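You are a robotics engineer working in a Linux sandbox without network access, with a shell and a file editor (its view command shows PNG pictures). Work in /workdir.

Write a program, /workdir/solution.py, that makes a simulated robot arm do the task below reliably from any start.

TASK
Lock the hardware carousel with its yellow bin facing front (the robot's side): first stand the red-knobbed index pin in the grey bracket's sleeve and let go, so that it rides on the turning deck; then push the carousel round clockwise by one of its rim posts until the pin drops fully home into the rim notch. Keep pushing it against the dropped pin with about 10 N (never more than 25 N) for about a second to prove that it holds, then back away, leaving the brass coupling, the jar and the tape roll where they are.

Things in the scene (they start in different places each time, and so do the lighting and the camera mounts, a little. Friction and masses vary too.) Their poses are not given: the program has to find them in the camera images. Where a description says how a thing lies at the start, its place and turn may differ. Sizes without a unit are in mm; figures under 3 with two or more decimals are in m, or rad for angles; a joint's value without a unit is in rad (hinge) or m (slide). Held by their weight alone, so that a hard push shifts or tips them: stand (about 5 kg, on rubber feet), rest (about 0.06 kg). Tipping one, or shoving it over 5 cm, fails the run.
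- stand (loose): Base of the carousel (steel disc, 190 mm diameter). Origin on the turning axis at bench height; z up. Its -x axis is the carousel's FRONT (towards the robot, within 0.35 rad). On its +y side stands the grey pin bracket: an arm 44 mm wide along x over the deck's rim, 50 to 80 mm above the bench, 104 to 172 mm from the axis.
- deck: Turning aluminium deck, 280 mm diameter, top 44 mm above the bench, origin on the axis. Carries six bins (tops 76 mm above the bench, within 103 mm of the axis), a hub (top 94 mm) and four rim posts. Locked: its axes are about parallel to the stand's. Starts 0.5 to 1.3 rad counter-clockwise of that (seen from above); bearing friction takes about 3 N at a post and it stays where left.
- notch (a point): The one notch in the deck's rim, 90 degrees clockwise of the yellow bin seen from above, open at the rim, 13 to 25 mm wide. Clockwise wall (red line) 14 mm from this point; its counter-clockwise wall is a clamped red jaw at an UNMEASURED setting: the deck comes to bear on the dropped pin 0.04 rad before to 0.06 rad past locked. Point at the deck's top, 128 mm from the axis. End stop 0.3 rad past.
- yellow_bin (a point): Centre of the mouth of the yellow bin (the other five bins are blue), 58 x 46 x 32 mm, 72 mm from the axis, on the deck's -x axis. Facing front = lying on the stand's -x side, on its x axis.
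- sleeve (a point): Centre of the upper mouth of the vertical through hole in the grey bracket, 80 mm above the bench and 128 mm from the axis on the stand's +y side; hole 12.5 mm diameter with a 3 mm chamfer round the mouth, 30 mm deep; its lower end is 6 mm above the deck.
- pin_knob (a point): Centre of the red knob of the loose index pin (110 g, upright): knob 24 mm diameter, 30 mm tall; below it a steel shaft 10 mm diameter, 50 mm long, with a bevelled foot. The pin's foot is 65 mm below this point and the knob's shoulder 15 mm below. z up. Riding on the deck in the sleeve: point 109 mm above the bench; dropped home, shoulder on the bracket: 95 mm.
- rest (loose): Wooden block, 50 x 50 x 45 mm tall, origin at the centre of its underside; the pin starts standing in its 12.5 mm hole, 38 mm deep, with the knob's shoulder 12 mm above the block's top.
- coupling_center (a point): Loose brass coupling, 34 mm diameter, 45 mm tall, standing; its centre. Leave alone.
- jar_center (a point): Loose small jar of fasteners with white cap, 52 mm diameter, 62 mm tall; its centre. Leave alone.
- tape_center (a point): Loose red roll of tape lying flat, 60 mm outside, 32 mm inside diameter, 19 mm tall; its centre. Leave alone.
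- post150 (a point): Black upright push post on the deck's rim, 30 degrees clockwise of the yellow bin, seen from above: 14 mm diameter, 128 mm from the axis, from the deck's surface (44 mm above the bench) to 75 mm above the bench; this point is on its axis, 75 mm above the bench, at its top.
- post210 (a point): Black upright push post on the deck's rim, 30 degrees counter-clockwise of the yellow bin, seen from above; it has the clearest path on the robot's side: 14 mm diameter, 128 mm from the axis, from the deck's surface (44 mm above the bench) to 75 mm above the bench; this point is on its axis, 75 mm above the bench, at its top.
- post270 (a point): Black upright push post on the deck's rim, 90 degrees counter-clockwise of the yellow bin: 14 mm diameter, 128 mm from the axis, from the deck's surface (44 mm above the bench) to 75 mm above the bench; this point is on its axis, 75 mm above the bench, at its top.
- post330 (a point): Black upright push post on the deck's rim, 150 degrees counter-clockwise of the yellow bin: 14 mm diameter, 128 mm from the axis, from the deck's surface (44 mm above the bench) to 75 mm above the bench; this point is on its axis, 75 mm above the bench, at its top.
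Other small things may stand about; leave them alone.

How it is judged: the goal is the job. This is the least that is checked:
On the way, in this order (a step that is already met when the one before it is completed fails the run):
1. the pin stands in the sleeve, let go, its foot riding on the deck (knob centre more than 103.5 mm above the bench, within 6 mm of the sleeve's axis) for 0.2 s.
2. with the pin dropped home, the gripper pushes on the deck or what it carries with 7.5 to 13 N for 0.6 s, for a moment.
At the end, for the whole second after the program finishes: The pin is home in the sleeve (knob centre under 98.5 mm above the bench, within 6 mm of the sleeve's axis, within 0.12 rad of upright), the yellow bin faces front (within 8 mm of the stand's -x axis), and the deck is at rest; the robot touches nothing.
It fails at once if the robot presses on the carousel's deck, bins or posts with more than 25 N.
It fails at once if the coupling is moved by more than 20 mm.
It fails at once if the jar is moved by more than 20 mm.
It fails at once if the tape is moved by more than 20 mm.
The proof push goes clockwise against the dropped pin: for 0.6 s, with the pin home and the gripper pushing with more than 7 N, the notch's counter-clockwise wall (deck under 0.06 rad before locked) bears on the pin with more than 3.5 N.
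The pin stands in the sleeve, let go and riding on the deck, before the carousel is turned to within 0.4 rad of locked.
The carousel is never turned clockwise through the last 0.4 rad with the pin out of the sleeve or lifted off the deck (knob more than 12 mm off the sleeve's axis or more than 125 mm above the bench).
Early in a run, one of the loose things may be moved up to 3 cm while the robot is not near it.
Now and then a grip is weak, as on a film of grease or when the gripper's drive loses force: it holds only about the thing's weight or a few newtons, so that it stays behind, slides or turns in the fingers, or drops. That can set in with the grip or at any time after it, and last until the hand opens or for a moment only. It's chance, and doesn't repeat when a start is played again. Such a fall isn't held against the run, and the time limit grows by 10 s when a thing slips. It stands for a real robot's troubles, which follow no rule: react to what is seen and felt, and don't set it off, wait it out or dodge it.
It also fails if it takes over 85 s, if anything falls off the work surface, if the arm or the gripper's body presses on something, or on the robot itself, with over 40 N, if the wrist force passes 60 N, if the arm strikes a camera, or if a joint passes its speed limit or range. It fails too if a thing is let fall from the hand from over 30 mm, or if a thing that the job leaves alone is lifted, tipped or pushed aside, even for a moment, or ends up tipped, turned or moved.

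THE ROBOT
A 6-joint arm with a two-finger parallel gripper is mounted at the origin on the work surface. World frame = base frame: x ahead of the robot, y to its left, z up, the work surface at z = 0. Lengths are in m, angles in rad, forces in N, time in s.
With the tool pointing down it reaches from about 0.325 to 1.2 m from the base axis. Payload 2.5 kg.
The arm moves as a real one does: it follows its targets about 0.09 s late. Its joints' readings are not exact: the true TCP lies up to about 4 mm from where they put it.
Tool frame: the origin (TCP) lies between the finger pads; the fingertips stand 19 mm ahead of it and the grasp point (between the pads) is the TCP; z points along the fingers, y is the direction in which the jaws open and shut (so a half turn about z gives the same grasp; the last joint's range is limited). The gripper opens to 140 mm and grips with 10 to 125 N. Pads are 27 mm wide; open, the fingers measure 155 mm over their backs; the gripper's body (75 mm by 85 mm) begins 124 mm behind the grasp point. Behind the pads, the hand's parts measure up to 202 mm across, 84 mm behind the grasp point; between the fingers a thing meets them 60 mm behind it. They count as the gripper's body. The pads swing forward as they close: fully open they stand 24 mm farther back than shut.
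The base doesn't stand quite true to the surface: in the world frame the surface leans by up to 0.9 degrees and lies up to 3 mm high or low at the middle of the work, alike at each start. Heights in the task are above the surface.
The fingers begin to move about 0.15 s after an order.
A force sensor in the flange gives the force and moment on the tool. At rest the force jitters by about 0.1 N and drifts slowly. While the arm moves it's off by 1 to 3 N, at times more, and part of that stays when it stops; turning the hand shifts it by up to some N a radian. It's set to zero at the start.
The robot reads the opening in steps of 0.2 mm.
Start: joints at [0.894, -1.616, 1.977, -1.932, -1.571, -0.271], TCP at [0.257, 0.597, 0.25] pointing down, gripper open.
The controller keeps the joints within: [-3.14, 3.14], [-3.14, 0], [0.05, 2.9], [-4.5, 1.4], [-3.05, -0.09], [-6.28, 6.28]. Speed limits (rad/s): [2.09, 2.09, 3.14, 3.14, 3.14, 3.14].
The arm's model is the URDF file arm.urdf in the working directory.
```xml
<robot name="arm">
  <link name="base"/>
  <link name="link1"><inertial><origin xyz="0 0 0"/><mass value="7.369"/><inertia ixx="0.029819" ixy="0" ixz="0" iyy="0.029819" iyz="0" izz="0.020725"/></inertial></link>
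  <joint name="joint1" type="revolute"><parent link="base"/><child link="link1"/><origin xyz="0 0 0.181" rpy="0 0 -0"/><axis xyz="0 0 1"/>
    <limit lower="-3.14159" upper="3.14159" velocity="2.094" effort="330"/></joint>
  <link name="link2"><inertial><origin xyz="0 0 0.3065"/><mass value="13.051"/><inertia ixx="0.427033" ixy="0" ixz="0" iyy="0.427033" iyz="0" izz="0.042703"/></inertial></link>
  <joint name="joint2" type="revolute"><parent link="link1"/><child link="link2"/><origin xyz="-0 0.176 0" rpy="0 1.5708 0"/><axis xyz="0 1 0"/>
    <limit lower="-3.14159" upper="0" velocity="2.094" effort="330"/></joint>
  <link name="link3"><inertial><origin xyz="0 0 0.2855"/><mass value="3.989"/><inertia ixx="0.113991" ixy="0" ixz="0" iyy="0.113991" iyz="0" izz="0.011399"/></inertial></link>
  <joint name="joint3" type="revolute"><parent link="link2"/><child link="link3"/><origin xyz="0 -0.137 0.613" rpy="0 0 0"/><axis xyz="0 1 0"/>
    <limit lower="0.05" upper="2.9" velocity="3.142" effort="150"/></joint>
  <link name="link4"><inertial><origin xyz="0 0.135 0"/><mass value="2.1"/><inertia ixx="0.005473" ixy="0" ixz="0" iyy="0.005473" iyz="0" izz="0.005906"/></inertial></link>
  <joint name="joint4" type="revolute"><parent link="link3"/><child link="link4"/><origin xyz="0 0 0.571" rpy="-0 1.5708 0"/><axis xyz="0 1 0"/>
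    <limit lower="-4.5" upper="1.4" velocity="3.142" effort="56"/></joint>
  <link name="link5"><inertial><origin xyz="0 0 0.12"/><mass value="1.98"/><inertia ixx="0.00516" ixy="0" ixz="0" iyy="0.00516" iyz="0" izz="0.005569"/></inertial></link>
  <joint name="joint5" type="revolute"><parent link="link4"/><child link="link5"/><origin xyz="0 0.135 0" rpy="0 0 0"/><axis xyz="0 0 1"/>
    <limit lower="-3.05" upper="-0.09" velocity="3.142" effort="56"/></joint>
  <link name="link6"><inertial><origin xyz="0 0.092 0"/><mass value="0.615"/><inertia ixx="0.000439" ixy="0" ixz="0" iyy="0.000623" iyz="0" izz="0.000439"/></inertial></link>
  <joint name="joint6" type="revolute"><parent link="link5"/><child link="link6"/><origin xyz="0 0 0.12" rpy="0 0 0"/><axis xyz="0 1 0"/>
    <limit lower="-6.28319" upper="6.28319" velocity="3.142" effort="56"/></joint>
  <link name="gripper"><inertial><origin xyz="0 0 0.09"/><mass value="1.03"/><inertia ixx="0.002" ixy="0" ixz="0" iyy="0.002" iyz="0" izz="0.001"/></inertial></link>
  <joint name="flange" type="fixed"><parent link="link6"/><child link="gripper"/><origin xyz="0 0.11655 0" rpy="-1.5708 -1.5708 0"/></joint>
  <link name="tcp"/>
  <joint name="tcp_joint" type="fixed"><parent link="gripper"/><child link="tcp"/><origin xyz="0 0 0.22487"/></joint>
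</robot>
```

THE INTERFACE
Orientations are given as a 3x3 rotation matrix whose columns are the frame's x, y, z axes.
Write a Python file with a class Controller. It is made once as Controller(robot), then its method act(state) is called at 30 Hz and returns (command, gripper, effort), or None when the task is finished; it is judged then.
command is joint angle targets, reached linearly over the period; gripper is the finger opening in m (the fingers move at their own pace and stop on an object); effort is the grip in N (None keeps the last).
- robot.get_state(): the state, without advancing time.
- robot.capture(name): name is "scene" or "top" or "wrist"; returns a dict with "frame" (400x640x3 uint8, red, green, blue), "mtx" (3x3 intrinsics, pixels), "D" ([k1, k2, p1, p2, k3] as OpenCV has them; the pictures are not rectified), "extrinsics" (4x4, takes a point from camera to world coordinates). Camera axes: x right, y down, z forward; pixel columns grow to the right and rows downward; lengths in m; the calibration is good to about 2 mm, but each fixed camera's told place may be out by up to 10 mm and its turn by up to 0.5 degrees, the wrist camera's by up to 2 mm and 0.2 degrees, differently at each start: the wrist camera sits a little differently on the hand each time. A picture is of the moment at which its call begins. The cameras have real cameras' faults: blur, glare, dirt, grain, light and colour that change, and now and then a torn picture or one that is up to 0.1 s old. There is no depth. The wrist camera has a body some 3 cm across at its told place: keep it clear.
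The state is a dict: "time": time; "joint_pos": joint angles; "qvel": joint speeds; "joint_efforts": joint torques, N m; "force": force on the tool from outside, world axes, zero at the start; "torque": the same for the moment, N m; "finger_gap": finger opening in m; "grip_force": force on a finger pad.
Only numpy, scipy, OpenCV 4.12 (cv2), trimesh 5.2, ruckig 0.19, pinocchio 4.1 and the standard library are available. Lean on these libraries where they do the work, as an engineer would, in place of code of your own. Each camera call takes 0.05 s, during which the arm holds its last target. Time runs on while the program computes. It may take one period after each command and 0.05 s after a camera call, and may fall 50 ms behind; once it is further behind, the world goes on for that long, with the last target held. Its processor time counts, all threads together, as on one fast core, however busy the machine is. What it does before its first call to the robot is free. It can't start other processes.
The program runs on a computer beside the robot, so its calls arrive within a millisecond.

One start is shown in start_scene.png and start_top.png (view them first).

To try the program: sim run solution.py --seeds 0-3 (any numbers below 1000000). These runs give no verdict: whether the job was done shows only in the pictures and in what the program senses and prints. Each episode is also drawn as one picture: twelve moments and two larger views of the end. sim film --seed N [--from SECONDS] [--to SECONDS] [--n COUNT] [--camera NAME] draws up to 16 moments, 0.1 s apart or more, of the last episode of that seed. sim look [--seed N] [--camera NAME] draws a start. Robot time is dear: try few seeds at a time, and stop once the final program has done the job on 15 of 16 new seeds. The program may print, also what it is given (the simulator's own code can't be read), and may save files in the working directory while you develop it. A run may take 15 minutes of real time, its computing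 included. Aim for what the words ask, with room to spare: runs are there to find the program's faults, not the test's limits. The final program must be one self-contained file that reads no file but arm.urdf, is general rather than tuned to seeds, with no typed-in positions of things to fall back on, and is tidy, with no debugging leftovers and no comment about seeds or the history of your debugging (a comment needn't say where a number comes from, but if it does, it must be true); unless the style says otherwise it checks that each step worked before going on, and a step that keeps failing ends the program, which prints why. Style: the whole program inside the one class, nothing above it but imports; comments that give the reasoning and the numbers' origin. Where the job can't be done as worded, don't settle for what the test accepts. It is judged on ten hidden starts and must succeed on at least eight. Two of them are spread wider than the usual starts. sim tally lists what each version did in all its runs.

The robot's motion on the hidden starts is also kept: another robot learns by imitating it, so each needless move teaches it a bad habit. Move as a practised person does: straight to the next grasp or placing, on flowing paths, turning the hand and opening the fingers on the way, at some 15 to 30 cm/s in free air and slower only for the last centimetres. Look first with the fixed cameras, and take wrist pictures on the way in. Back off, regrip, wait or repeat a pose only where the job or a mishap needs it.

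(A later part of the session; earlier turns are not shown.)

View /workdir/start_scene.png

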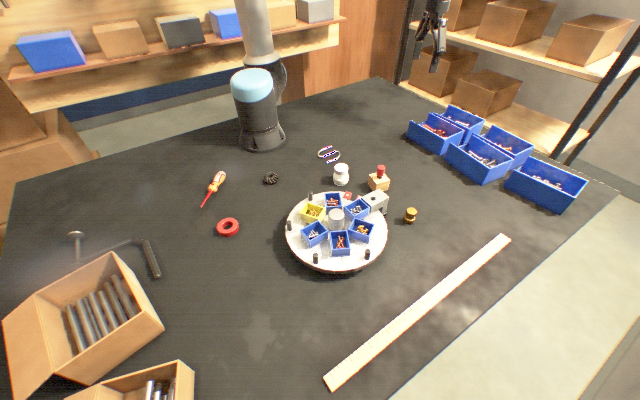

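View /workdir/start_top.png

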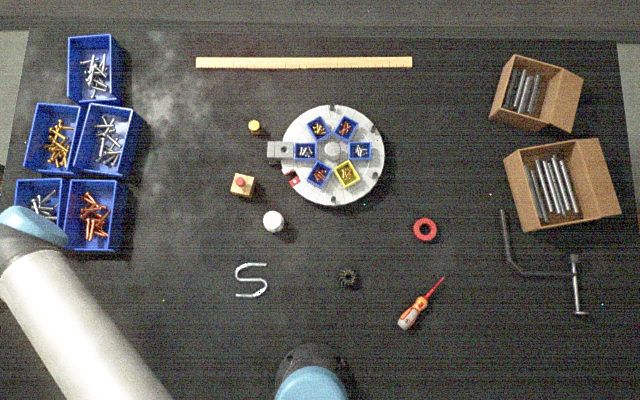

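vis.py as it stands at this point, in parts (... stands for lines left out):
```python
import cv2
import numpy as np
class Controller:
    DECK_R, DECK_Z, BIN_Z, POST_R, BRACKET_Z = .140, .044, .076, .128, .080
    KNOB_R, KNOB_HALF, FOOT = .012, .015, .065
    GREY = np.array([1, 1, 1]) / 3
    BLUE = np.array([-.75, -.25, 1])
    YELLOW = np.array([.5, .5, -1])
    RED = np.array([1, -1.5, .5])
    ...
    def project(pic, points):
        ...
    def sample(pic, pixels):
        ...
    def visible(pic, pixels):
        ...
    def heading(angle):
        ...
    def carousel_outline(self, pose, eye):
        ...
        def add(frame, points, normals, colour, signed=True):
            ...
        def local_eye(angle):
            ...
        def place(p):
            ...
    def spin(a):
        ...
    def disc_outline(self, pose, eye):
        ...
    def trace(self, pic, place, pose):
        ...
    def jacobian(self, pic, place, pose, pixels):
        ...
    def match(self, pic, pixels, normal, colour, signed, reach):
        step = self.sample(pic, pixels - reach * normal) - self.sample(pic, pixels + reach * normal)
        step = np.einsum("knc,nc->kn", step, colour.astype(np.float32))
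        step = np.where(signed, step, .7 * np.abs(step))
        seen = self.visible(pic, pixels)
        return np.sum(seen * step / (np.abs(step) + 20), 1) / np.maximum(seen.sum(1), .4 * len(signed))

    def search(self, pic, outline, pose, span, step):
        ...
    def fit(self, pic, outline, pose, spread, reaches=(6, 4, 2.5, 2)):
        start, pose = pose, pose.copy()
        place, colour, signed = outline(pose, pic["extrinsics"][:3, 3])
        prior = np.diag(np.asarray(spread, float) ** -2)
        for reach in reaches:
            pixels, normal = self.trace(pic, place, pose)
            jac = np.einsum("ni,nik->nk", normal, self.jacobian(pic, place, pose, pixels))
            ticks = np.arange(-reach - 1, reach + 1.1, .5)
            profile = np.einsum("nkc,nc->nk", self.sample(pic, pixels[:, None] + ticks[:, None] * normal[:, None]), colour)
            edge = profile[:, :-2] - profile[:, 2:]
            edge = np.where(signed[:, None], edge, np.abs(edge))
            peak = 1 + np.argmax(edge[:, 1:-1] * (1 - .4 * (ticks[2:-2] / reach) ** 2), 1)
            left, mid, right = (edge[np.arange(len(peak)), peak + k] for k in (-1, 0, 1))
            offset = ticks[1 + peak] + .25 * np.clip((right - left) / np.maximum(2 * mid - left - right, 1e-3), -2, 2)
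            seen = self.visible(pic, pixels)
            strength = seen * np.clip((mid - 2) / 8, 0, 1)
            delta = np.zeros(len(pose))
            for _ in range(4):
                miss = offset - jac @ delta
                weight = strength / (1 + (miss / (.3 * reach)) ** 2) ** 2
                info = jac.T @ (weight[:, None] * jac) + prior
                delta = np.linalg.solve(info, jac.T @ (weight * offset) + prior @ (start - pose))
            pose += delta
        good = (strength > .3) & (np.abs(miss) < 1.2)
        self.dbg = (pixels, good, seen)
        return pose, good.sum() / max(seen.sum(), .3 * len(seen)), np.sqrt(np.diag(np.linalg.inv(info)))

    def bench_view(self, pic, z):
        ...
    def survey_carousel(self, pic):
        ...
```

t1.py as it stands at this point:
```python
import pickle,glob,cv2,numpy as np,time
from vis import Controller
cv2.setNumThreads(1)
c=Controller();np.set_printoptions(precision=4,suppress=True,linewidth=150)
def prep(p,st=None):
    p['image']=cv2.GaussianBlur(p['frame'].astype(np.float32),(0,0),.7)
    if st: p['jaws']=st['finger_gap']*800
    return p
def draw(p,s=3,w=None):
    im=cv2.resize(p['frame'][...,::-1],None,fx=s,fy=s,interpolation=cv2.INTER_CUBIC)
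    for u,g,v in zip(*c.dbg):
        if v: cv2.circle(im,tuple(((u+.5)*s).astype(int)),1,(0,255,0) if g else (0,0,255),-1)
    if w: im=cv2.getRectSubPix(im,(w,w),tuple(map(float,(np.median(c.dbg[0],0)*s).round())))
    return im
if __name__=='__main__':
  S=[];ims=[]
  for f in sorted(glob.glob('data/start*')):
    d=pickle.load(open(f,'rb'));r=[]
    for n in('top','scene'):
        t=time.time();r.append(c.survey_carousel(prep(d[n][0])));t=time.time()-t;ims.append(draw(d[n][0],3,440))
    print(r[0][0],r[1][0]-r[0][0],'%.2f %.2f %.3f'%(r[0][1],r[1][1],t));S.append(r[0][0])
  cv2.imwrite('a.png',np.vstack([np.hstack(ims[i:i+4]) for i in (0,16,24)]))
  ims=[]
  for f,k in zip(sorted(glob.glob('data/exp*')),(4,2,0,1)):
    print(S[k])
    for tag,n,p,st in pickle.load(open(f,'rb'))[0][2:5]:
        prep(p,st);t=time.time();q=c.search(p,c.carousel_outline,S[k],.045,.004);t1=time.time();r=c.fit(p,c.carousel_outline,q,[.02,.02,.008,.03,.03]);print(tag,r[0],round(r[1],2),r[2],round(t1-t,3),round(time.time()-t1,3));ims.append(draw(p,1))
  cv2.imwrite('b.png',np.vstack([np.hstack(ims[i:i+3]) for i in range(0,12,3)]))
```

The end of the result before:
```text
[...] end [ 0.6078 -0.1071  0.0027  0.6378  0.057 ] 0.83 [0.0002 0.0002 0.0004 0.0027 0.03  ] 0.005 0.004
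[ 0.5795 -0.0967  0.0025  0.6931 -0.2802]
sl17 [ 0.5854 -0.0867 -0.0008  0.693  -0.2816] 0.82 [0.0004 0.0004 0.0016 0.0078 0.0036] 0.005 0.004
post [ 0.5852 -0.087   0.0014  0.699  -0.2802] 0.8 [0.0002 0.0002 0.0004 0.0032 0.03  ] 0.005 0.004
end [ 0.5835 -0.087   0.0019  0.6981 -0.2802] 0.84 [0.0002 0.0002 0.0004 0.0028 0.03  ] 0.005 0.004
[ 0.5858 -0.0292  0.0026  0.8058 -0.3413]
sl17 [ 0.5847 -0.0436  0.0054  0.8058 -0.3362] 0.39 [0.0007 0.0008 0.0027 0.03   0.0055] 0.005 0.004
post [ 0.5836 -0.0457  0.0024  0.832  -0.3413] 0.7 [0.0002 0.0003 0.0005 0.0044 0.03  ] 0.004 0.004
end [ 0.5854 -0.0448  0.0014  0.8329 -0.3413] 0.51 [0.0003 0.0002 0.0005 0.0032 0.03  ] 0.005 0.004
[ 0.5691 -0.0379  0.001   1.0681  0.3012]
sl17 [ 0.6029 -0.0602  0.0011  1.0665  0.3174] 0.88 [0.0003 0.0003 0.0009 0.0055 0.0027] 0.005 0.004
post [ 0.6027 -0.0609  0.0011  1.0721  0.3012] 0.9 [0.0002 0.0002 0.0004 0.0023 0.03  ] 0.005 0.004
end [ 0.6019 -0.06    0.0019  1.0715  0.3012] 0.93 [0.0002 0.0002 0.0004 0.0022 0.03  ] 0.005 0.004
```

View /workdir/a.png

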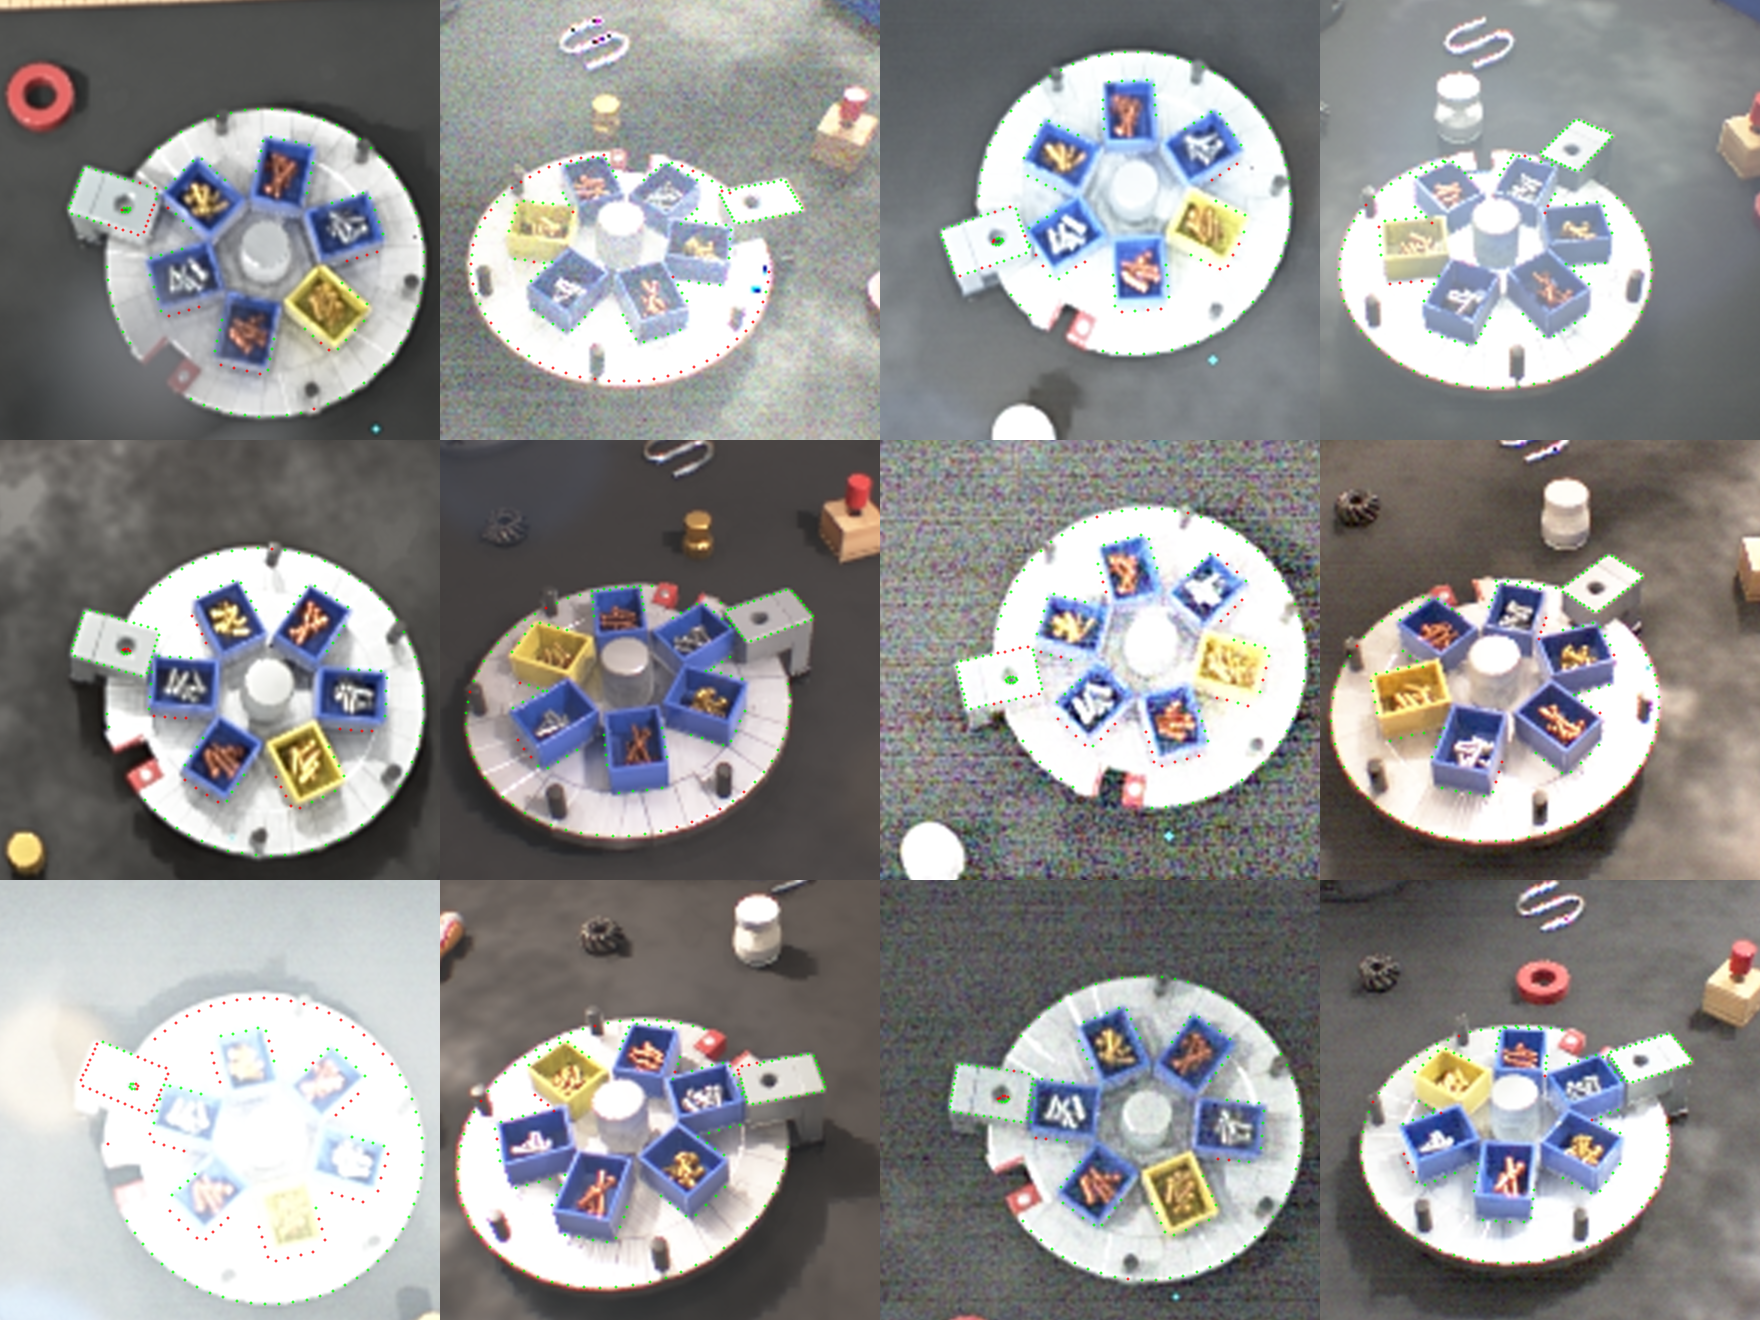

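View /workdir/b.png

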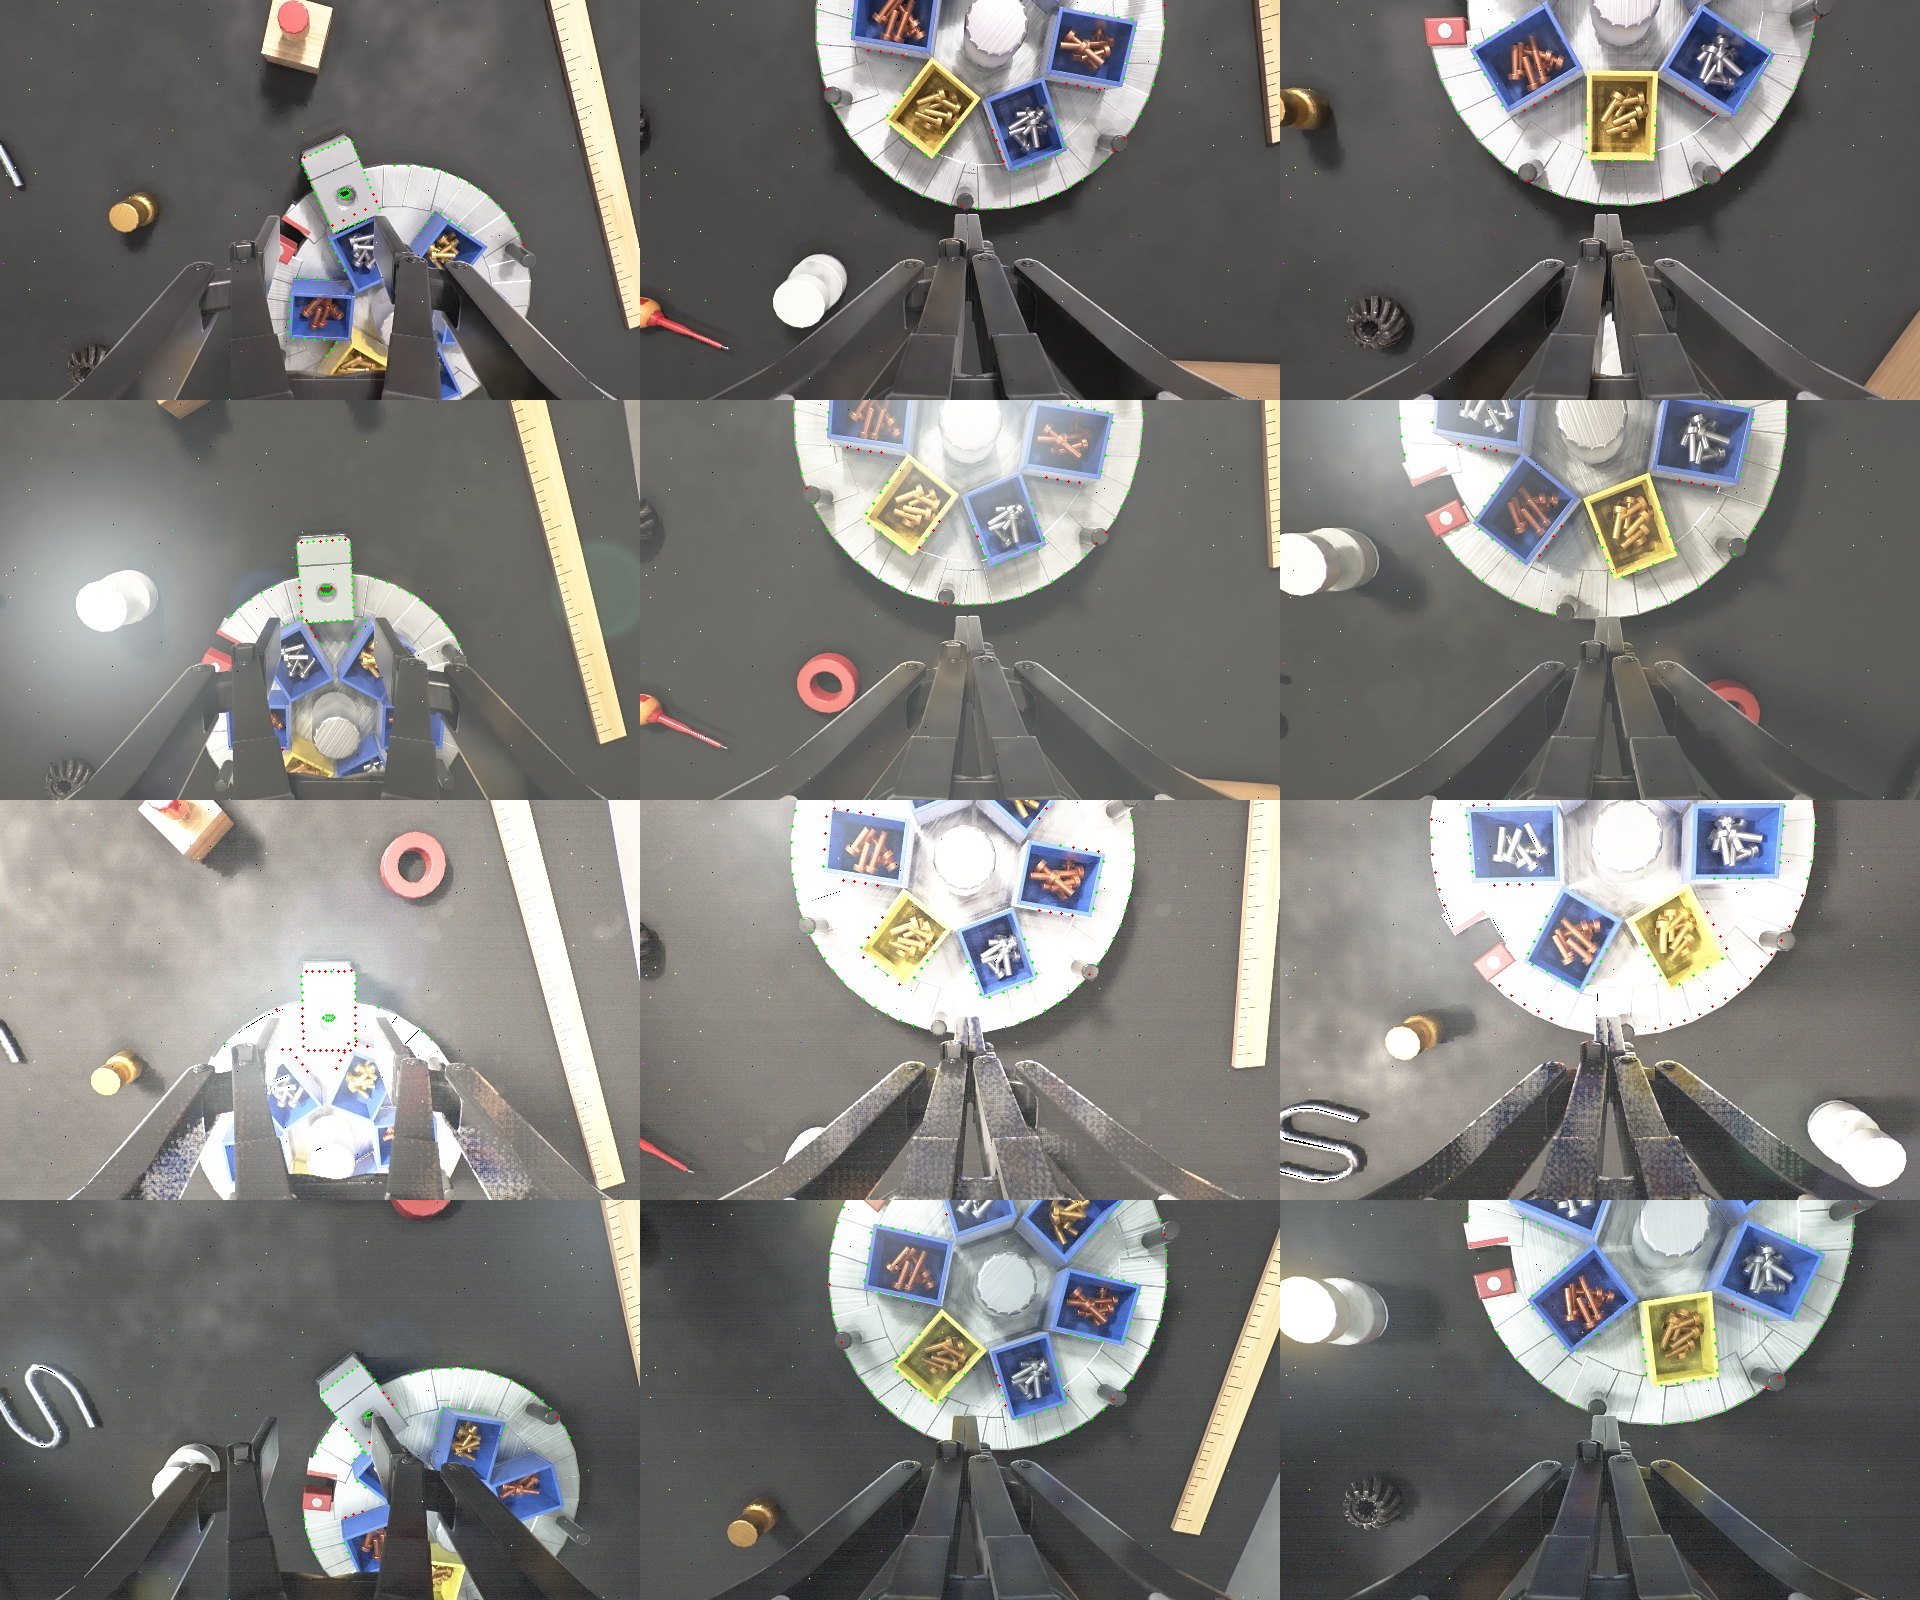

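```bash
cd /workdir; cat > solution.py <<'E'
from collections import deque

import cv2
import numpy as np
import pinocchio
import ruckig
from scipy.spatial.transform import Rotation


class Controller:
    PERIOD = 1 / 30
    UP = np.array([0., 0., 1.])

    DECK_R, DECK_Z, BIN_Z, BRACKET_Z = .140, .044, .076, .080
    TRACK_R, POST_ANGLE = .128, np.radians(210)
    KNOB_R, KNOB_HALF, SHAFT_R, FOOT = .012, .015, .005, .065
    RESTING_Z, RIDING_Z, HOME_Z = .072, .109, .095
    TIP = .019

    GREY = np.array([1, 1, 1]) / 3
    BLUE = np.array([-.75, -.25, 1])
    YELLOW = np.array([.5, .5, -1])
    RED = np.array([1, -1.5, .5])

    class Failure(Exception):
        """A step that keeps failing."""

    def __init__(self, robot):
        cv2.setNumThreads(1)
        self.model = pinocchio.buildModelFromUrdf("arm.urdf")
        self.data = self.model.createData()
        self.tcp = self.model.getFrameId("tcp")
        self.planner = ruckig.Ruckig(5)
        self.robot = robot
        self.state = robot.get_state()
        self.joints = np.array(self.state["joint_pos"])
        start = self.tool(self.joints)
        self.pose = np.r_[start.translation, np.arctan2(start.rotation[1, 0], start.rotation[0, 0]), 0]
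        self.velocity, self.acceleration = np.zeros(5), np.zeros(5)
        self.aim(self.pose)
        self.opening, self.effort = self.state["finger_gap"], 40
        self.forces = deque(maxlen=8)
        self.script = self.job()

    def act(self, state):
        self.state = state
        self.forces.append(state["force"])
        try:
            next(self.script)
        except StopIteration:
            return None
        except self.Failure as reason:
            print(f"Stopped: {reason}.")
            return None
        self.clock += self.PERIOD
        position, self.velocity, self.acceleration = map(np.array, self.path.at_time(self.clock))
        self.pose = position + self.offset
        self.joints = self.solve_joints(self.pose)
        return self.joints, self.opening, self.effort

    # ------------------------------------------------------------------ the job

    def job(self):
        self.survey()
        yield from self.pick()
        yield from self.insert()
        yield from self.turn()

    def pick(self):
        self.opening = .055
        yaw = self.carousel[4] + .4
        over = lambda height: np.r_[self.pin[:3] + height * self.UP, yaw, 0]
        self.aim(over(.09), climb=.08)
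        yield from self.until(lambda: self.away() < .02)
        pic = self.picture("wrist")
        self.track_carousel(pic, .055)
        self.pin[2] = self.carousel[2] + self.RESTING_Z
        self.track_pin(pic, .06)
        self.aim(over(.04), climb=.12)
        yield from self.until(lambda: self.away() < .001 and self.above() < .012)
        self.track_pin(self.picture("wrist"), .04)
        self.aim(over(.006), climb=.12)
        yield from self.until(lambda: self.above() < .001)
        self.opening = 0
        yield from self.until(lambda: self.state["grip_force"] > 20, 1.2)
        self.track_held(self.picture("wrist"))

    def over_sleeve(self, foot_height):
        knob = self.sleeve() + (foot_height + self.FOOT) * self.UP
        return np.r_[knob - self.orientation(self.pose) @ self.held[:3], self.pose[3:]]

    def insert(self):
        clear = self.pin[2] + .006 + .045
        self.aim(np.r_[self.pose[:2], self.over_sleeve(.02)[2], self.pose[3:]], climb=.2)
        yield from self.until(lambda: self.tool().translation[2] > clear)
        self.aim(self.over_sleeve(.02), climb=.2)
        yield from self.until(lambda: self.away() < .02)
        self.track_carousel(self.picture("wrist"), .055, True)
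        self.aim(self.over_sleeve(.012))
        yield from self.until(lambda: self.away() < .0003)
        yield from self.wait(.1)
        pic = self.picture("wrist")
        self.track_carousel(pic, .03, True)
        self.track_held(pic)
        self.aim(self.over_sleeve(-.045), climb=.02)
        zero = np.mean(self.forces, 0)
        while self.above() > .0002:
            if self.above() < .016 and self.above() > .015:
                self.aim(self.goal, climb=.006)
            if np.linalg.norm(self.state["force"] - zero) > 5:
                break
            yield
        self.velocity[:] = self.acceleration[:] = 0
        self.aim(self.pose)
        yield from self.wait(.3)
        self.picture("wrist")
        self.opening = .05
        yield from self.until(lambda: self.state["finger_gap"] > .032, 1)

    def behind_post(self, gap, height):
        angle = self.carousel[3] + self.POST_ANGLE
        point = self.carousel[:3] + self.TRACK_R * self.heading(angle) + (.015 + gap) * self.heading(angle + np.pi / 2)
        return np.r_[point + (height + self.TIP) * self.UP, angle - np.pi, 0]

    def sweep(self, speed):
        angle = -speed * self.PERIOD / self.TRACK_R
        arm = self.pose[:3] - self.carousel[:3]
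        self.offset += np.r_[self.spin(angle) @ arm - arm, angle, 0]

    def turn(self):
        self.aim(np.r_[self.pose[:2], self.behind_post(0, .14)[2], self.pose[3:]], climb=.2)
        yield from self.until(lambda: self.above() < .005)
        self.pin = np.r_[self.sleeve() + .029 * self.UP, 0, 0]
        self.track_pin(self.picture("wrist"), .02)
        self.aim(self.behind_post(.012, .14))
        yield from self.until(lambda: np.linalg.norm(self.pose[:2] - self.sleeve()[:2]) > .05)
        self.opening = 0
        yield from self.until(lambda: self.away() < .08)
        self.aim(self.behind_post(.012, .095), climb=.12)
        yield from self.until(lambda: self.away() < .001)
        self.track_carousel(self.picture("wrist"), .03)
        self.aim(self.behind_post(.012, .055), climb=.12)
        yield from self.until(lambda: self.above() < .001)
        self.pin_height()
        zero = np.mean(self.forces, 0)
        push = lambda: (self.state["force"] - zero) @ self.heading(self.pose[3] - np.pi / 2)
        left = lambda: self.pose[3] + np.pi + .012 / self.TRACK_R - self.POST_ANGLE - self.carousel[4]
        speed, start = 0, left()
        while left() > -.2:
            want = .03 if start - left() < .14 else np.clip(.008 + .25 * (left() - .13), .008, .08)
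            speed += np.clip(want - speed, -.01, .01)
            self.sweep(speed)
            if push() > (8 if left() < .13 else 15):
                break
            yield
        for _ in range(60):
            self.sweep(np.clip(.0002 * (10 - push()), -.005, .005))
            yield
        print("left", left())
        self.pin_height()
        for _ in range(20):
            self.sweep(-.01)
            yield
        yield from self.wait(.4)
        self.aim(self.pose + [0, 0, .06, 0, 0])
        yield from self.until(lambda: self.above() < .0005)

    # ------------------------------------------------------------------ motion

    def aim(self, goal, speed=.3, climb=.2):
        self.goal = np.array(goal, float)
        run = np.abs(self.goal - self.pose)[:2] + 1e-9
        share = np.maximum(run / np.linalg.norm(run), .4)
        plan = ruckig.InputParameter(5)
        plan.current_position, plan.target_position = self.pose, self.goal
        plan.current_velocity, plan.current_acceleration = self.velocity, self.acceleration
        plan.max_velocity = [*(speed * share), climb, 1.5, 1.]
        plan.max_acceleration = [.8, .8, .8, 4, 3]
        plan.max_jerk = [5, 5, 6, 25, 20]
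        together, alone = ruckig.Synchronization.Phase, ruckig.Synchronization.No
        plan.per_dof_synchronization = [together, together, alone, together, together]
        self.path = ruckig.Trajectory(5)
        self.planner.calculate(plan, self.path)
        self.clock, self.offset = 0., np.zeros(5)

    def away(self):
        return np.linalg.norm((self.goal + self.offset - self.pose)[:2])

    def above(self):
        return abs((self.goal + self.offset - self.pose)[2])

    def until(self, condition, limit=10.):
        deadline = self.state["time"] + limit
        while not condition():
            if self.state["time"] > deadline:
                return False
            yield
        return True

    def wait(self, seconds):
        yield from self.until(lambda: False, seconds)

    @staticmethod
    def orientation(pose):
        return Rotation.from_euler("ZYX", [pose[3], pose[4], np.pi]).as_matrix()

    def tool(self, joints=None):
        joints = self.state["joint_pos"] if joints is None else joints
        pinocchio.framesForwardKinematics(self.model, self.data, joints)
        return self.data.oMf[self.tcp].copy()

    def solve_joints(self, pose):
        target, joints = pinocchio.SE3(self.orientation(pose), pose[:3]), self.joints.copy()
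        for _ in range(3):
            error = pinocchio.log6(self.tool(joints).actInv(target)).vector
            joints += np.linalg.solve(pinocchio.computeFrameJacobian(self.model, self.data, joints, self.tcp), error)
        return joints

    @staticmethod
    def heading(angle):
        return np.stack([np.cos(angle), np.sin(angle), np.zeros_like(angle)], -1)

    @staticmethod
    def spin(angle):
        cos, sin = np.cos(angle), np.sin(angle)
        return np.array([[cos, -sin, 0], [sin, cos, 0], [0, 0, 1]])

    # ------------------------------------------------------------------ finding things

    def sleeve(self):
        return self.carousel[:3] + self.TRACK_R * self.heading(self.carousel[4] + np.pi / 2) + self.BRACKET_Z * self.UP

    def survey(self):
        pics = [self.picture(name) for name in ("top", "scene")]
        fits = [self.survey_carousel(pic) for pic in pics]
        self.carousel = max(fits, key=lambda fit: fit[1])[0]
        maps = []
        for pic in pics:
            view, points = self.bench_view(pic, self.RESTING_Z + .005)
            r, g, b = cv2.split(view)
            red = np.minimum(r - g, r - 2 * g + b)
            spot = cv2.GaussianBlur(red, (0, 0), 2) - cv2.GaussianBlur(red, (0, 0), 5)
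            score = np.maximum(spot, 0) * np.clip(cv2.GaussianBlur(g - b, (0, 0), 5), 0, 25)
            score[np.linalg.norm(points[..., :2] - self.carousel[:2], axis=2) < self.DECK_R + .025] = 0
            maps.append(score / max(score.max(), 1))
        near = np.ones((15, 15))
        both = (cv2.dilate(maps[0], near) + .1) * (cv2.dilate(maps[1], near) + .1)
        region = cv2.dilate((both == both.max()).astype(np.uint8), near)
        peaks = [np.argmax(score * region) for score in maps]
        knob = np.average(points.reshape(-1, 3)[peaks], 0, [score.flat[k] + 1e-6 for score, k in zip(maps, peaks)])
        self.pin = np.r_[knob[:2], self.RESTING_Z, 0, 0]

    def bench_view(self, pic, z):
        x, y = np.meshgrid(np.arange(.22, .9, .003), np.arange(-.45, .55, .003), indexing="ij")
        points = np.stack([x, y, np.full_like(x, z)], -1)
        return self.sample(pic, self.project(pic, points)), points

    def survey_carousel(self, pic):
        view, points = self.bench_view(pic, self.DECK_Z)
        grey = cv2.GaussianBlur(view.mean(2), (0, 0), 1)
        gx, gy = cv2.Sobel(grey, -1, 0, 1), cv2.Sobel(grey, -1, 1, 0)
        size = np.hypot(gx, gy) + 30
        a, b = np.mgrid[-50:51, -50:51] * .003
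        ring = np.exp(-((np.hypot(a, b) - self.DECK_R) / .003) ** 2)
        score = -cv2.filter2D(gx / size, -1, ring * a) - cv2.filter2D(gy / size, -1, ring * b)
        pose = np.r_[points.reshape(-1, 3)[score.argmax(), :2], 0, 0, 0]
        for index, outline, angles in ((3, self.bins_outline, np.arange(-.5, 2.3, .05)),
                                       (4, self.bracket_outline, np.arange(-.7, .7, .025))):
            trials = np.tile(pose, (len(angles), 1))
            trials[:, index] = angles
            pose = max(trials, key=lambda trial: self.search(pic, outline, trial, 0, .003)[1])
        return self.fit(pic, self.carousel_outline, pose, [.02, .02, .003, .1, .1], (2.5, 2, 2))

    def track_carousel(self, pic, span, holding=False):
        guess, _ = self.search(pic, self.carousel_outline, self.carousel, span, .004)
        pose, quality = self.fit(pic, self.carousel_outline, guess, [.02, .02, .004, .03, .03])
        if quality > .45:
            self.carousel = pose
        return quality > .45

    def track_pin(self, pic, span):
        guess, _ = self.search(pic, self.pin_outline, self.pin, span, .002)
        pose, quality = self.fit(pic, self.pin_outline, guess, [.01, .01, .0015, 1e-4, 1e-4], (3, 2, 2))
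        if quality > .45:
            self.pin = pose
        return quality > .45

    def track_held(self, pic):
        hand = pic["hand"]
        guess = np.r_[hand.act(np.array([0, 0, .006])), self.pose[3], 0]
        guess, _ = self.search(pic, self.pin_outline, guess, .015, .0015)
        pose, quality = self.fit(pic, self.pin_outline, guess, [.01, .01, .003, 1e-4, .05], (3, 2, 2))
        self.held = np.r_[hand.actInv(pose[:3]), pose[4]]

    def pin_height(self):
        pic = self.picture("scene")
        guess, _ = self.search(pic, self.bracket_outline, self.carousel, .025, .002)
        pose, _ = self.fit(pic, self.bracket_outline, guess, [.02, .02, 1e-4, 1e-4, .01], (2.5, 2))
        base = pose[:3] + self.TRACK_R * self.heading(pose[4] + np.pi / 2)
        trials = [np.r_[base + z * self.UP, 0, 0] for z in np.arange(.088, .118, .002)]
        guess = max(trials, key=lambda trial: self.search(pic, self.pin_outline, trial, 0, .002)[1])
        knob, quality = self.fit(pic, self.pin_outline, guess, [5e-4, 5e-4, .01, 1e-4, 1e-4], (2, 2))
        print("pin height", knob[2] - base[2], quality)

    # ------------------------------------------------------------------ outlines

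    @staticmethod
    def edges(points, normals, tangents, colour, signed=True):
        columns = np.broadcast_arrays(points, normals, tangents, colour)
        return np.column_stack([*columns, np.full(len(points), signed)])

    def arc(self, centre, radius, out, colour, signed=True):
        return self.edges(centre + radius * out, out, np.cross(self.UP, out), colour, signed)

    def line(self, middle, half, count, normal, colour, signed=True):
        return self.edges(middle + np.linspace(-1, 1, count)[:, None] * half, normal, half / np.linalg.norm(half), colour, signed)

    @staticmethod
    def placed(rows, rotation, origin):
        rows = rows.copy()
        rows[:, :9] = (rows[:, :9].reshape(-1, 3) @ rotation.T).reshape(-1, 9)
        rows[:, :3] += origin
        return rows

    def bins_outline(self, pose, eye):
        eye, rows = (eye - pose[:3]) @ self.spin(pose[3]), []
        for k in range(6):
            out, across, _ = self.spin(k * np.pi / 3).T
            for normal, middle, half in ((out, .101 * out, .017 * across),
                                         (across, .082 * out + .023 * across, .014 * out),
                                         (-across, .082 * out - .023 * across, .014 * out)):
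                z = self.DECK_Z if normal @ (eye - middle) > 0 else self.BIN_Z
                rows.append(self.line(middle + z * self.UP, half, 4, normal, self.YELLOW if k == 3 else self.BLUE))
        rows = np.vstack(rows)
        return lambda p: self.placed(rows, self.spin(p[3]), p[:3])

    def bracket_outline(self, pose, eye):
        eye = (eye - pose[:3]) @ self.spin(pose[4])
        x, y, z = np.eye(3)
        top = .138 * y + self.BRACKET_Z * z
        rows = [self.line(top + .022 * side, .03 * y, 10, side, self.GREY, False) for side in (x, -x)]
        rows += [self.line(top + .034 * end, .018 * x, 8, end, self.GREY, False) for end in (y, -y)]
        out = self.heading(np.radians(np.arange(0, 360, 22.5)))
        ray = self.TRACK_R * y + .077 * z - eye
        slant = .027 * (x * ray[0] + y * ray[1]) / -ray[2]
        for height, other_end in ((.077, slant), (.050, -slant)):
            inside = np.linalg.norm(.00625 * out + other_end, axis=1) < .00625
            rows.append(self.arc(self.TRACK_R * y + height * z, .00625, out[inside], -self.GREY))
        rows = np.vstack(rows)
        return lambda p: self.placed(rows, self.spin(p[4]), p[:3])

    def carousel_outline(self, pose, eye):
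        out = self.heading(np.radians(np.arange(0, 360, 5.)))
        notch, bracket = self.heading(pose[3:] + np.pi / 2)
        rim = self.arc(self.DECK_Z * self.UP, self.DECK_R, out[(out @ notch < .97) & (out @ bracket < .945)], self.GREY)
        parts = self.bins_outline(pose, eye), self.bracket_outline(pose, eye)
        return lambda p: np.vstack([self.placed(rim, np.eye(3), p[:3])] + [part(p) for part in parts])

    def pin_outline(self, pose, eye):
        attitude = lambda p: Rotation.from_euler("ZY", p[3:]).as_matrix()
        eye = (eye - pose[:3]) @ attitude(pose)
        eye /= np.linalg.norm(eye)
        bearing, slant = np.arctan2(eye[1], eye[0]), np.hypot(*eye[:2])
        near = self.heading(bearing + np.radians(np.arange(-75, 76, 15.)))
        front = np.sign(eye[2]) * self.KNOB_HALF * self.UP
        radius = .98 * self.KNOB_R
        rows = [self.arc(front, radius, -near, self.RED), self.arc(-front, radius, near, self.RED)]
        if slant < .5:
            rows.append(self.arc(front, radius, near, self.RED))
        for side in self.heading(bearing + np.array([-.5, .5]) * np.pi):
            rows.append(self.line(radius * side, .012 * self.UP, 2 + int(6 * slant), side, self.RED))
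        rows = np.vstack(rows)
        return lambda p: self.placed(rows, attitude(p), p[:3])

    # ------------------------------------------------------------------ matching outlines to pictures

    def picture(self, name):
        state = self.robot.get_state()
        pic = dict(self.robot.capture(name))
        pic["image"] = cv2.GaussianBlur(pic["frame"].astype(np.float32), (0, 0), .7)
        if name == "wrist":
            pic["hand"] = self.tool(state["joint_pos"])
            pic["jaws"] = 850 * state["finger_gap"]
        return pic

    @staticmethod
    def project(pic, points):
        pose, mtx = pic["extrinsics"], pic["mtx"]
        k1, k2, p1, p2, k3 = pic["D"]
        cam = (points - pose[:3, 3]) @ pose[:3, :3]
        depth = np.maximum(cam[..., 2], .01)
        x, y = cam[..., 0] / depth, cam[..., 1] / depth
        r2 = np.minimum(x * x + y * y, 1.2)
        radial = 1 + r2 * (k1 + r2 * (k2 + r2 * k3))
        u = x * radial + 2 * p1 * x * y + p2 * (r2 + 2 * x * x)
        v = y * radial + p1 * (r2 + 2 * y * y) + 2 * p2 * x * y
        return np.stack([mtx[0, 0] * u + mtx[0, 2], mtx[1, 1] * v + mtx[1, 2]], -1)

    @staticmethod
    def sample(pic, pixels):
        return cv2.remap(pic["image"], pixels.astype(np.float32), None, cv2.INTER_LINEAR,
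                         borderMode=cv2.BORDER_REPLICATE)

    @staticmethod
    def visible(pic, pixels):
        u, v = pixels[..., 0], pixels[..., 1]
        seen = (u > 4) & (u < 635) & (v > 4) & (v < 395)
        if "jaws" in pic:
            side = np.abs(u - 325)
            seen &= (v < 210) | (side < pic["jaws"]) & (v < 360) | (side > pic["jaws"] + 45) & (v < 245)
        return seen

    def trace(self, pic, place, pose, count):
        rows = place(pose)
        points = rows[:, :3]
        pixels, outward, along = self.project(pic, np.stack([points, points + 1e-4 * rows[:, 3:6], points + 1e-4 * rows[:, 6:9]]))
        normal = (along - pixels)[:, ::-1] * [1, -1]
        normal /= np.linalg.norm(normal, axis=1, keepdims=True) + 1e-12
        normal *= np.sign(np.sum(normal * (outward - pixels), 1, keepdims=True))
        nudged = self.project(pic, np.stack([place(pose + step)[:, :3] for step in 1e-5 * np.eye(5)[:count]]))
        return pixels, normal, (nudged - pixels) / 1e-5, rows[:, 9:12], rows[:, 12] > 0

    def search(self, pic, outline, pose, span, step):
        pixels, normal, slope, colour, signed = self.trace(pic, outline(pose, pic["extrinsics"][:3, 3]), pose, 2)
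        ticks = step * np.arange(-round(span / step), round(span / step) + 1)
        grid = np.stack(np.meshgrid(ticks, ticks), -1).reshape(-1, 2)
        grid = grid[np.linalg.norm(grid, axis=1) <= span]
        moved = (pixels + np.tensordot(grid, slope, 1)).astype(np.float32)
        reach = (max(1.5, .8 * step * np.median(np.abs(slope).max(axis=(0, 2)))) * normal).astype(np.float32)
        contrast = np.einsum("knc,nc->kn", self.sample(pic, moved - reach) - self.sample(pic, moved + reach), colour.astype(np.float32))
        contrast = np.where(signed, contrast, .7 * np.abs(contrast))
        seen = self.visible(pic, moved)
        score = np.sum(seen * contrast / (np.abs(contrast) + 20), 1) / np.maximum(seen.sum(1), .4 * len(signed))
        return pose + np.r_[grid[score.argmax()], 0, 0, 0], score.max()

    def fit(self, pic, outline, guess, spread, reaches=(6, 4, 2.5, 2)):
        place, pose = outline(guess, pic["extrinsics"][:3, 3]), guess.copy()
        prior = np.diag(np.r_[spread, .7] ** -2.)
        for reach in reaches:
            pixels, normal, slope, colour, signed = self.trace(pic, place, pose, 5)
            ticks = np.arange(-reach - 1, reach + 1.1, .5)
            profile = self.sample(pic, pixels[:, None] + ticks[:, None] * normal[:, None])
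            steps = profile[:, :-2] - profile[:, 2:]
            edge = np.einsum("nkc,nc->nk", steps, colour)
            edge = np.where(signed[:, None], edge, np.abs(edge))
            each, peak = np.arange(len(edge)), 1 + np.argmax(edge[:, 1:-1] * (1 - .4 * (ticks[2:-2] / reach) ** 2), 1)
            before, top, after = (edge[each, peak + k] for k in (-1, 0, 1))
            offset = ticks[1 + peak] + .25 * np.clip((after - before) / np.maximum(2 * top - before - after, 1e-3), -2, 2)
            bloom = np.tanh(steps[each, peak] @ self.GREY / 15)
            jacobian = np.column_stack([np.einsum("ni,kni->nk", normal, slope), bloom])
            seen = self.visible(pic, pixels)
            strength = seen * np.clip((top - 2) / 8, 0, 1)
            miss = offset
            for _ in range(4):
                weight = strength / (1 + (miss / (.3 * reach + .3)) ** 2) ** 2
                delta = np.linalg.solve(jacobian.T @ (weight[:, None] * jacobian) + prior,
                                        jacobian.T @ (weight * offset) + prior @ np.r_[guess - pose, 0])
                miss = offset - jacobian @ delta
            pose += delta[:5]
        matched = (strength > .3) & (np.abs(miss) < 1.2)
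        return pose, matched.sum() / max(seen.sum(), .3 * len(seen))
E
cat > harness.txt <<'E'

import pickle as _pk, time as _tm, sys as _sys
_Base = Controller
class Controller(_Base):
    def __init__(s, robot):
        s._log=[]; s._pics=[]; s._fits=[]; np.set_printoptions(precision=4,suppress=True,linewidth=160)
        super().__init__(robot)
    def picture(s, name, *a, **k):
        p=super().picture(name,*a,**k); q={k:v for k,v in p.items() if k not in('image','hand')}
        if 'hand' in p: q['hand']=p['hand'].homogeneous.copy()
        q['t']=s.state['time']; q['name']=name; q['by']=_sys._getframe(1).f_code.co_name; p['id']=len(s._pics); s._pics.append(q); return p
    def fit(s,pic,outline,guess,*a,**k):
        r=super().fit(pic,outline,guess,*a,**k); s._fits.append((pic['id'],outline.__name__,guess.copy(),r[0].copy(),r[1],_sys._getframe(1).f_code.co_name)); return r
    def act(s,st):
        try: r=super().act(st)
        except Exception:
            import traceback; traceback.print_exc(file=_sys.stdout); r=None
        g=s.script; n=''
        while g is not None and g.gi_frame is not None:
            if g.gi_code.co_name not in('until','wait'): n=g.gi_code.co_name
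            g=g.gi_yieldfrom
        s._log.append((st,s.pose.copy(),s.tool().translation.copy(),n,s.opening))
        if 'SABOTAGE' in globals() and r is not None: r=SABOTAGE(s,st,r,n)
        if r is None:
            name=f'runs/{int(_tm.time()*1000)%10**9}.pkl'; _pk.dump((s._log,s._pics,s._fits),open(name,'wb')); print(name)
        return r
E
mkdir -p runs; cat > go.sh <<'E'
#!/bin/bash
cat solution.py harness.txt $2 > dev.py; sim run dev.py --seeds $1 | tee last.txt | grep -v drawn
E
chmod +x go.sh
cat > off.py <<'E'
import pickle,glob,cv2,numpy as np,time,re,sys,pinocchio
from solution import Controller
np.set_printoptions(precision=4,suppress=True,linewidth=170)
class Fake:
    def __init__(s,d): s.d=d
    def get_state(s): return s.d['state']
    def capture(s,n): return s.d[n][0]
starts=sorted(glob.glob('data/start*'))
def make(i=0): return Controller(Fake(pickle.load(open(starts[i],'rb'))))
def last(): return re.findall(r'runs/\d+.pkl',open('last.txt').read())
def load(f):
    L,P,F=pickle.load(open(f,'rb'))
    for p in P:
        p['image']=cv2.GaussianBlur(p['frame'].astype(np.float32),(0,0),.7)
        if 'hand' in p: p['hand']=pinocchio.SE3(p['hand'])
    return L,P,F
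def draw(c,p,name,pose,size=400,win=None):
    rows=getattr(c,name)(pose,p['extrinsics'][:3,3])(pose);u=c.project(p,rows[:,:3]);v=c.visible(p,u)
    if not v.any(): return np.zeros((size,size,3),np.uint8)
    m=(u[v].min(0)+u[v].max(0))/2;w=win or max(np.ptp(u[v],axis=0).max()*1.15+25,40);s=size/w
    im=cv2.warpAffine(np.ascontiguousarray(p['frame'][...,::-1]),np.array([[s,0,size/2-s*m[0]],[0,s,size/2-s*m[1]]]),(size,size),flags=cv2.INTER_CUBIC)
    for x in u[v]: cv2.circle(im,tuple(((x-m)*s+size/2).round().astype(int)),1,(0,255,0),-1)
    return im
def grid(ims,n,f):
    ims=ims+[ims[0]*0]*(-len(ims)%n);cv2.imwrite(f,np.vstack([np.hstack(ims[i:i+n]) for i in range(0,len(ims),n)]))
def show(f,ims=None,skip=()):
    c=make();L,P,F=load(f)
    for i,n,g,r,q,by in F:
        if by in skip: continue
        p=P[i];extra=p['hand'].actInv(r[:3])*1000 if 'held' in by else ''
        print(f"{p['t']:5.2f} {p['name']:5} {by:16} {n[:8]:8}",r,f'q={q:.2f}',extra)
        if ims is not None:
            im=draw(c,p,n,r,300);cv2.putText(im,f"{p['t']:.1f} {by} {q:.2f}",(3,14),0,.45,(0,255,255));ims.append(im)
E
python - <<'E'
from off import *
for i in range(14):
    c=make(i);t=time.process_time();c.survey();print(c.carousel,c.pin[:2],time.process_time()-t)
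E
```

```text
[ 0.5752 -0.0296  0.009   0.7981 -0.3447] [0.5744 0.2812] 0.35421274700000005
[ 0.5821 -0.0535 -0.002   1.0604  0.3185] [0.6051 0.2727] 0.25176239200000006
[ 0.5663 -0.0921  0.0009  0.6933 -0.2919] [0.574  0.2546] 0.257464844
[ 0.5903 -0.0559  0.0069  0.6946 -0.2981] [0.5515 0.171 ] 0.2604813130000001
[ 0.5859 -0.0995 -0.0007  0.635   0.0473] [0.6132 0.1508] 0.25580121499999997
[ 0.5293 -0.1886  0.0052  0.3961 -0.1595] [0.4997 0.2003] 0.25686189299999995
[ 0.5894 -0.0259  0.0036  1.2087 -0.0863] [0.5145 0.2452] 0.2549096299999998
[ 0.5649 -0.0524 -0.0026  1.3973  0.188 ] [0.433 0.192] 0.23227417000000017
[ 0.5645 -0.1186  0.0042  0.5402 -0.213 ] [0.514 0.207] 0.24151412900000002
[ 0.592  -0.1046  0.0037  1.2659  0.1958] [0.6148 0.2143] 0.2345857790000001
[ 0.5369 -0.1569  0.0003  0.6608 -0.2472] [0.474  0.1994] 0.25268045500000014
[ 0.5904 -0.0752 -0.0047  0.5533 -0.2396] [0.463  0.1335] 0.26429880299999997
[ 0.5446 -0.1956  0.0025  0.2927 -0.336 ] [0.3685 0.312 ] 0.2561123780000001
[ 0.5716 -0.0869  0.0015  0.3929 -0.1801] [0.5408 0.2245] 0.34301358699999973
```

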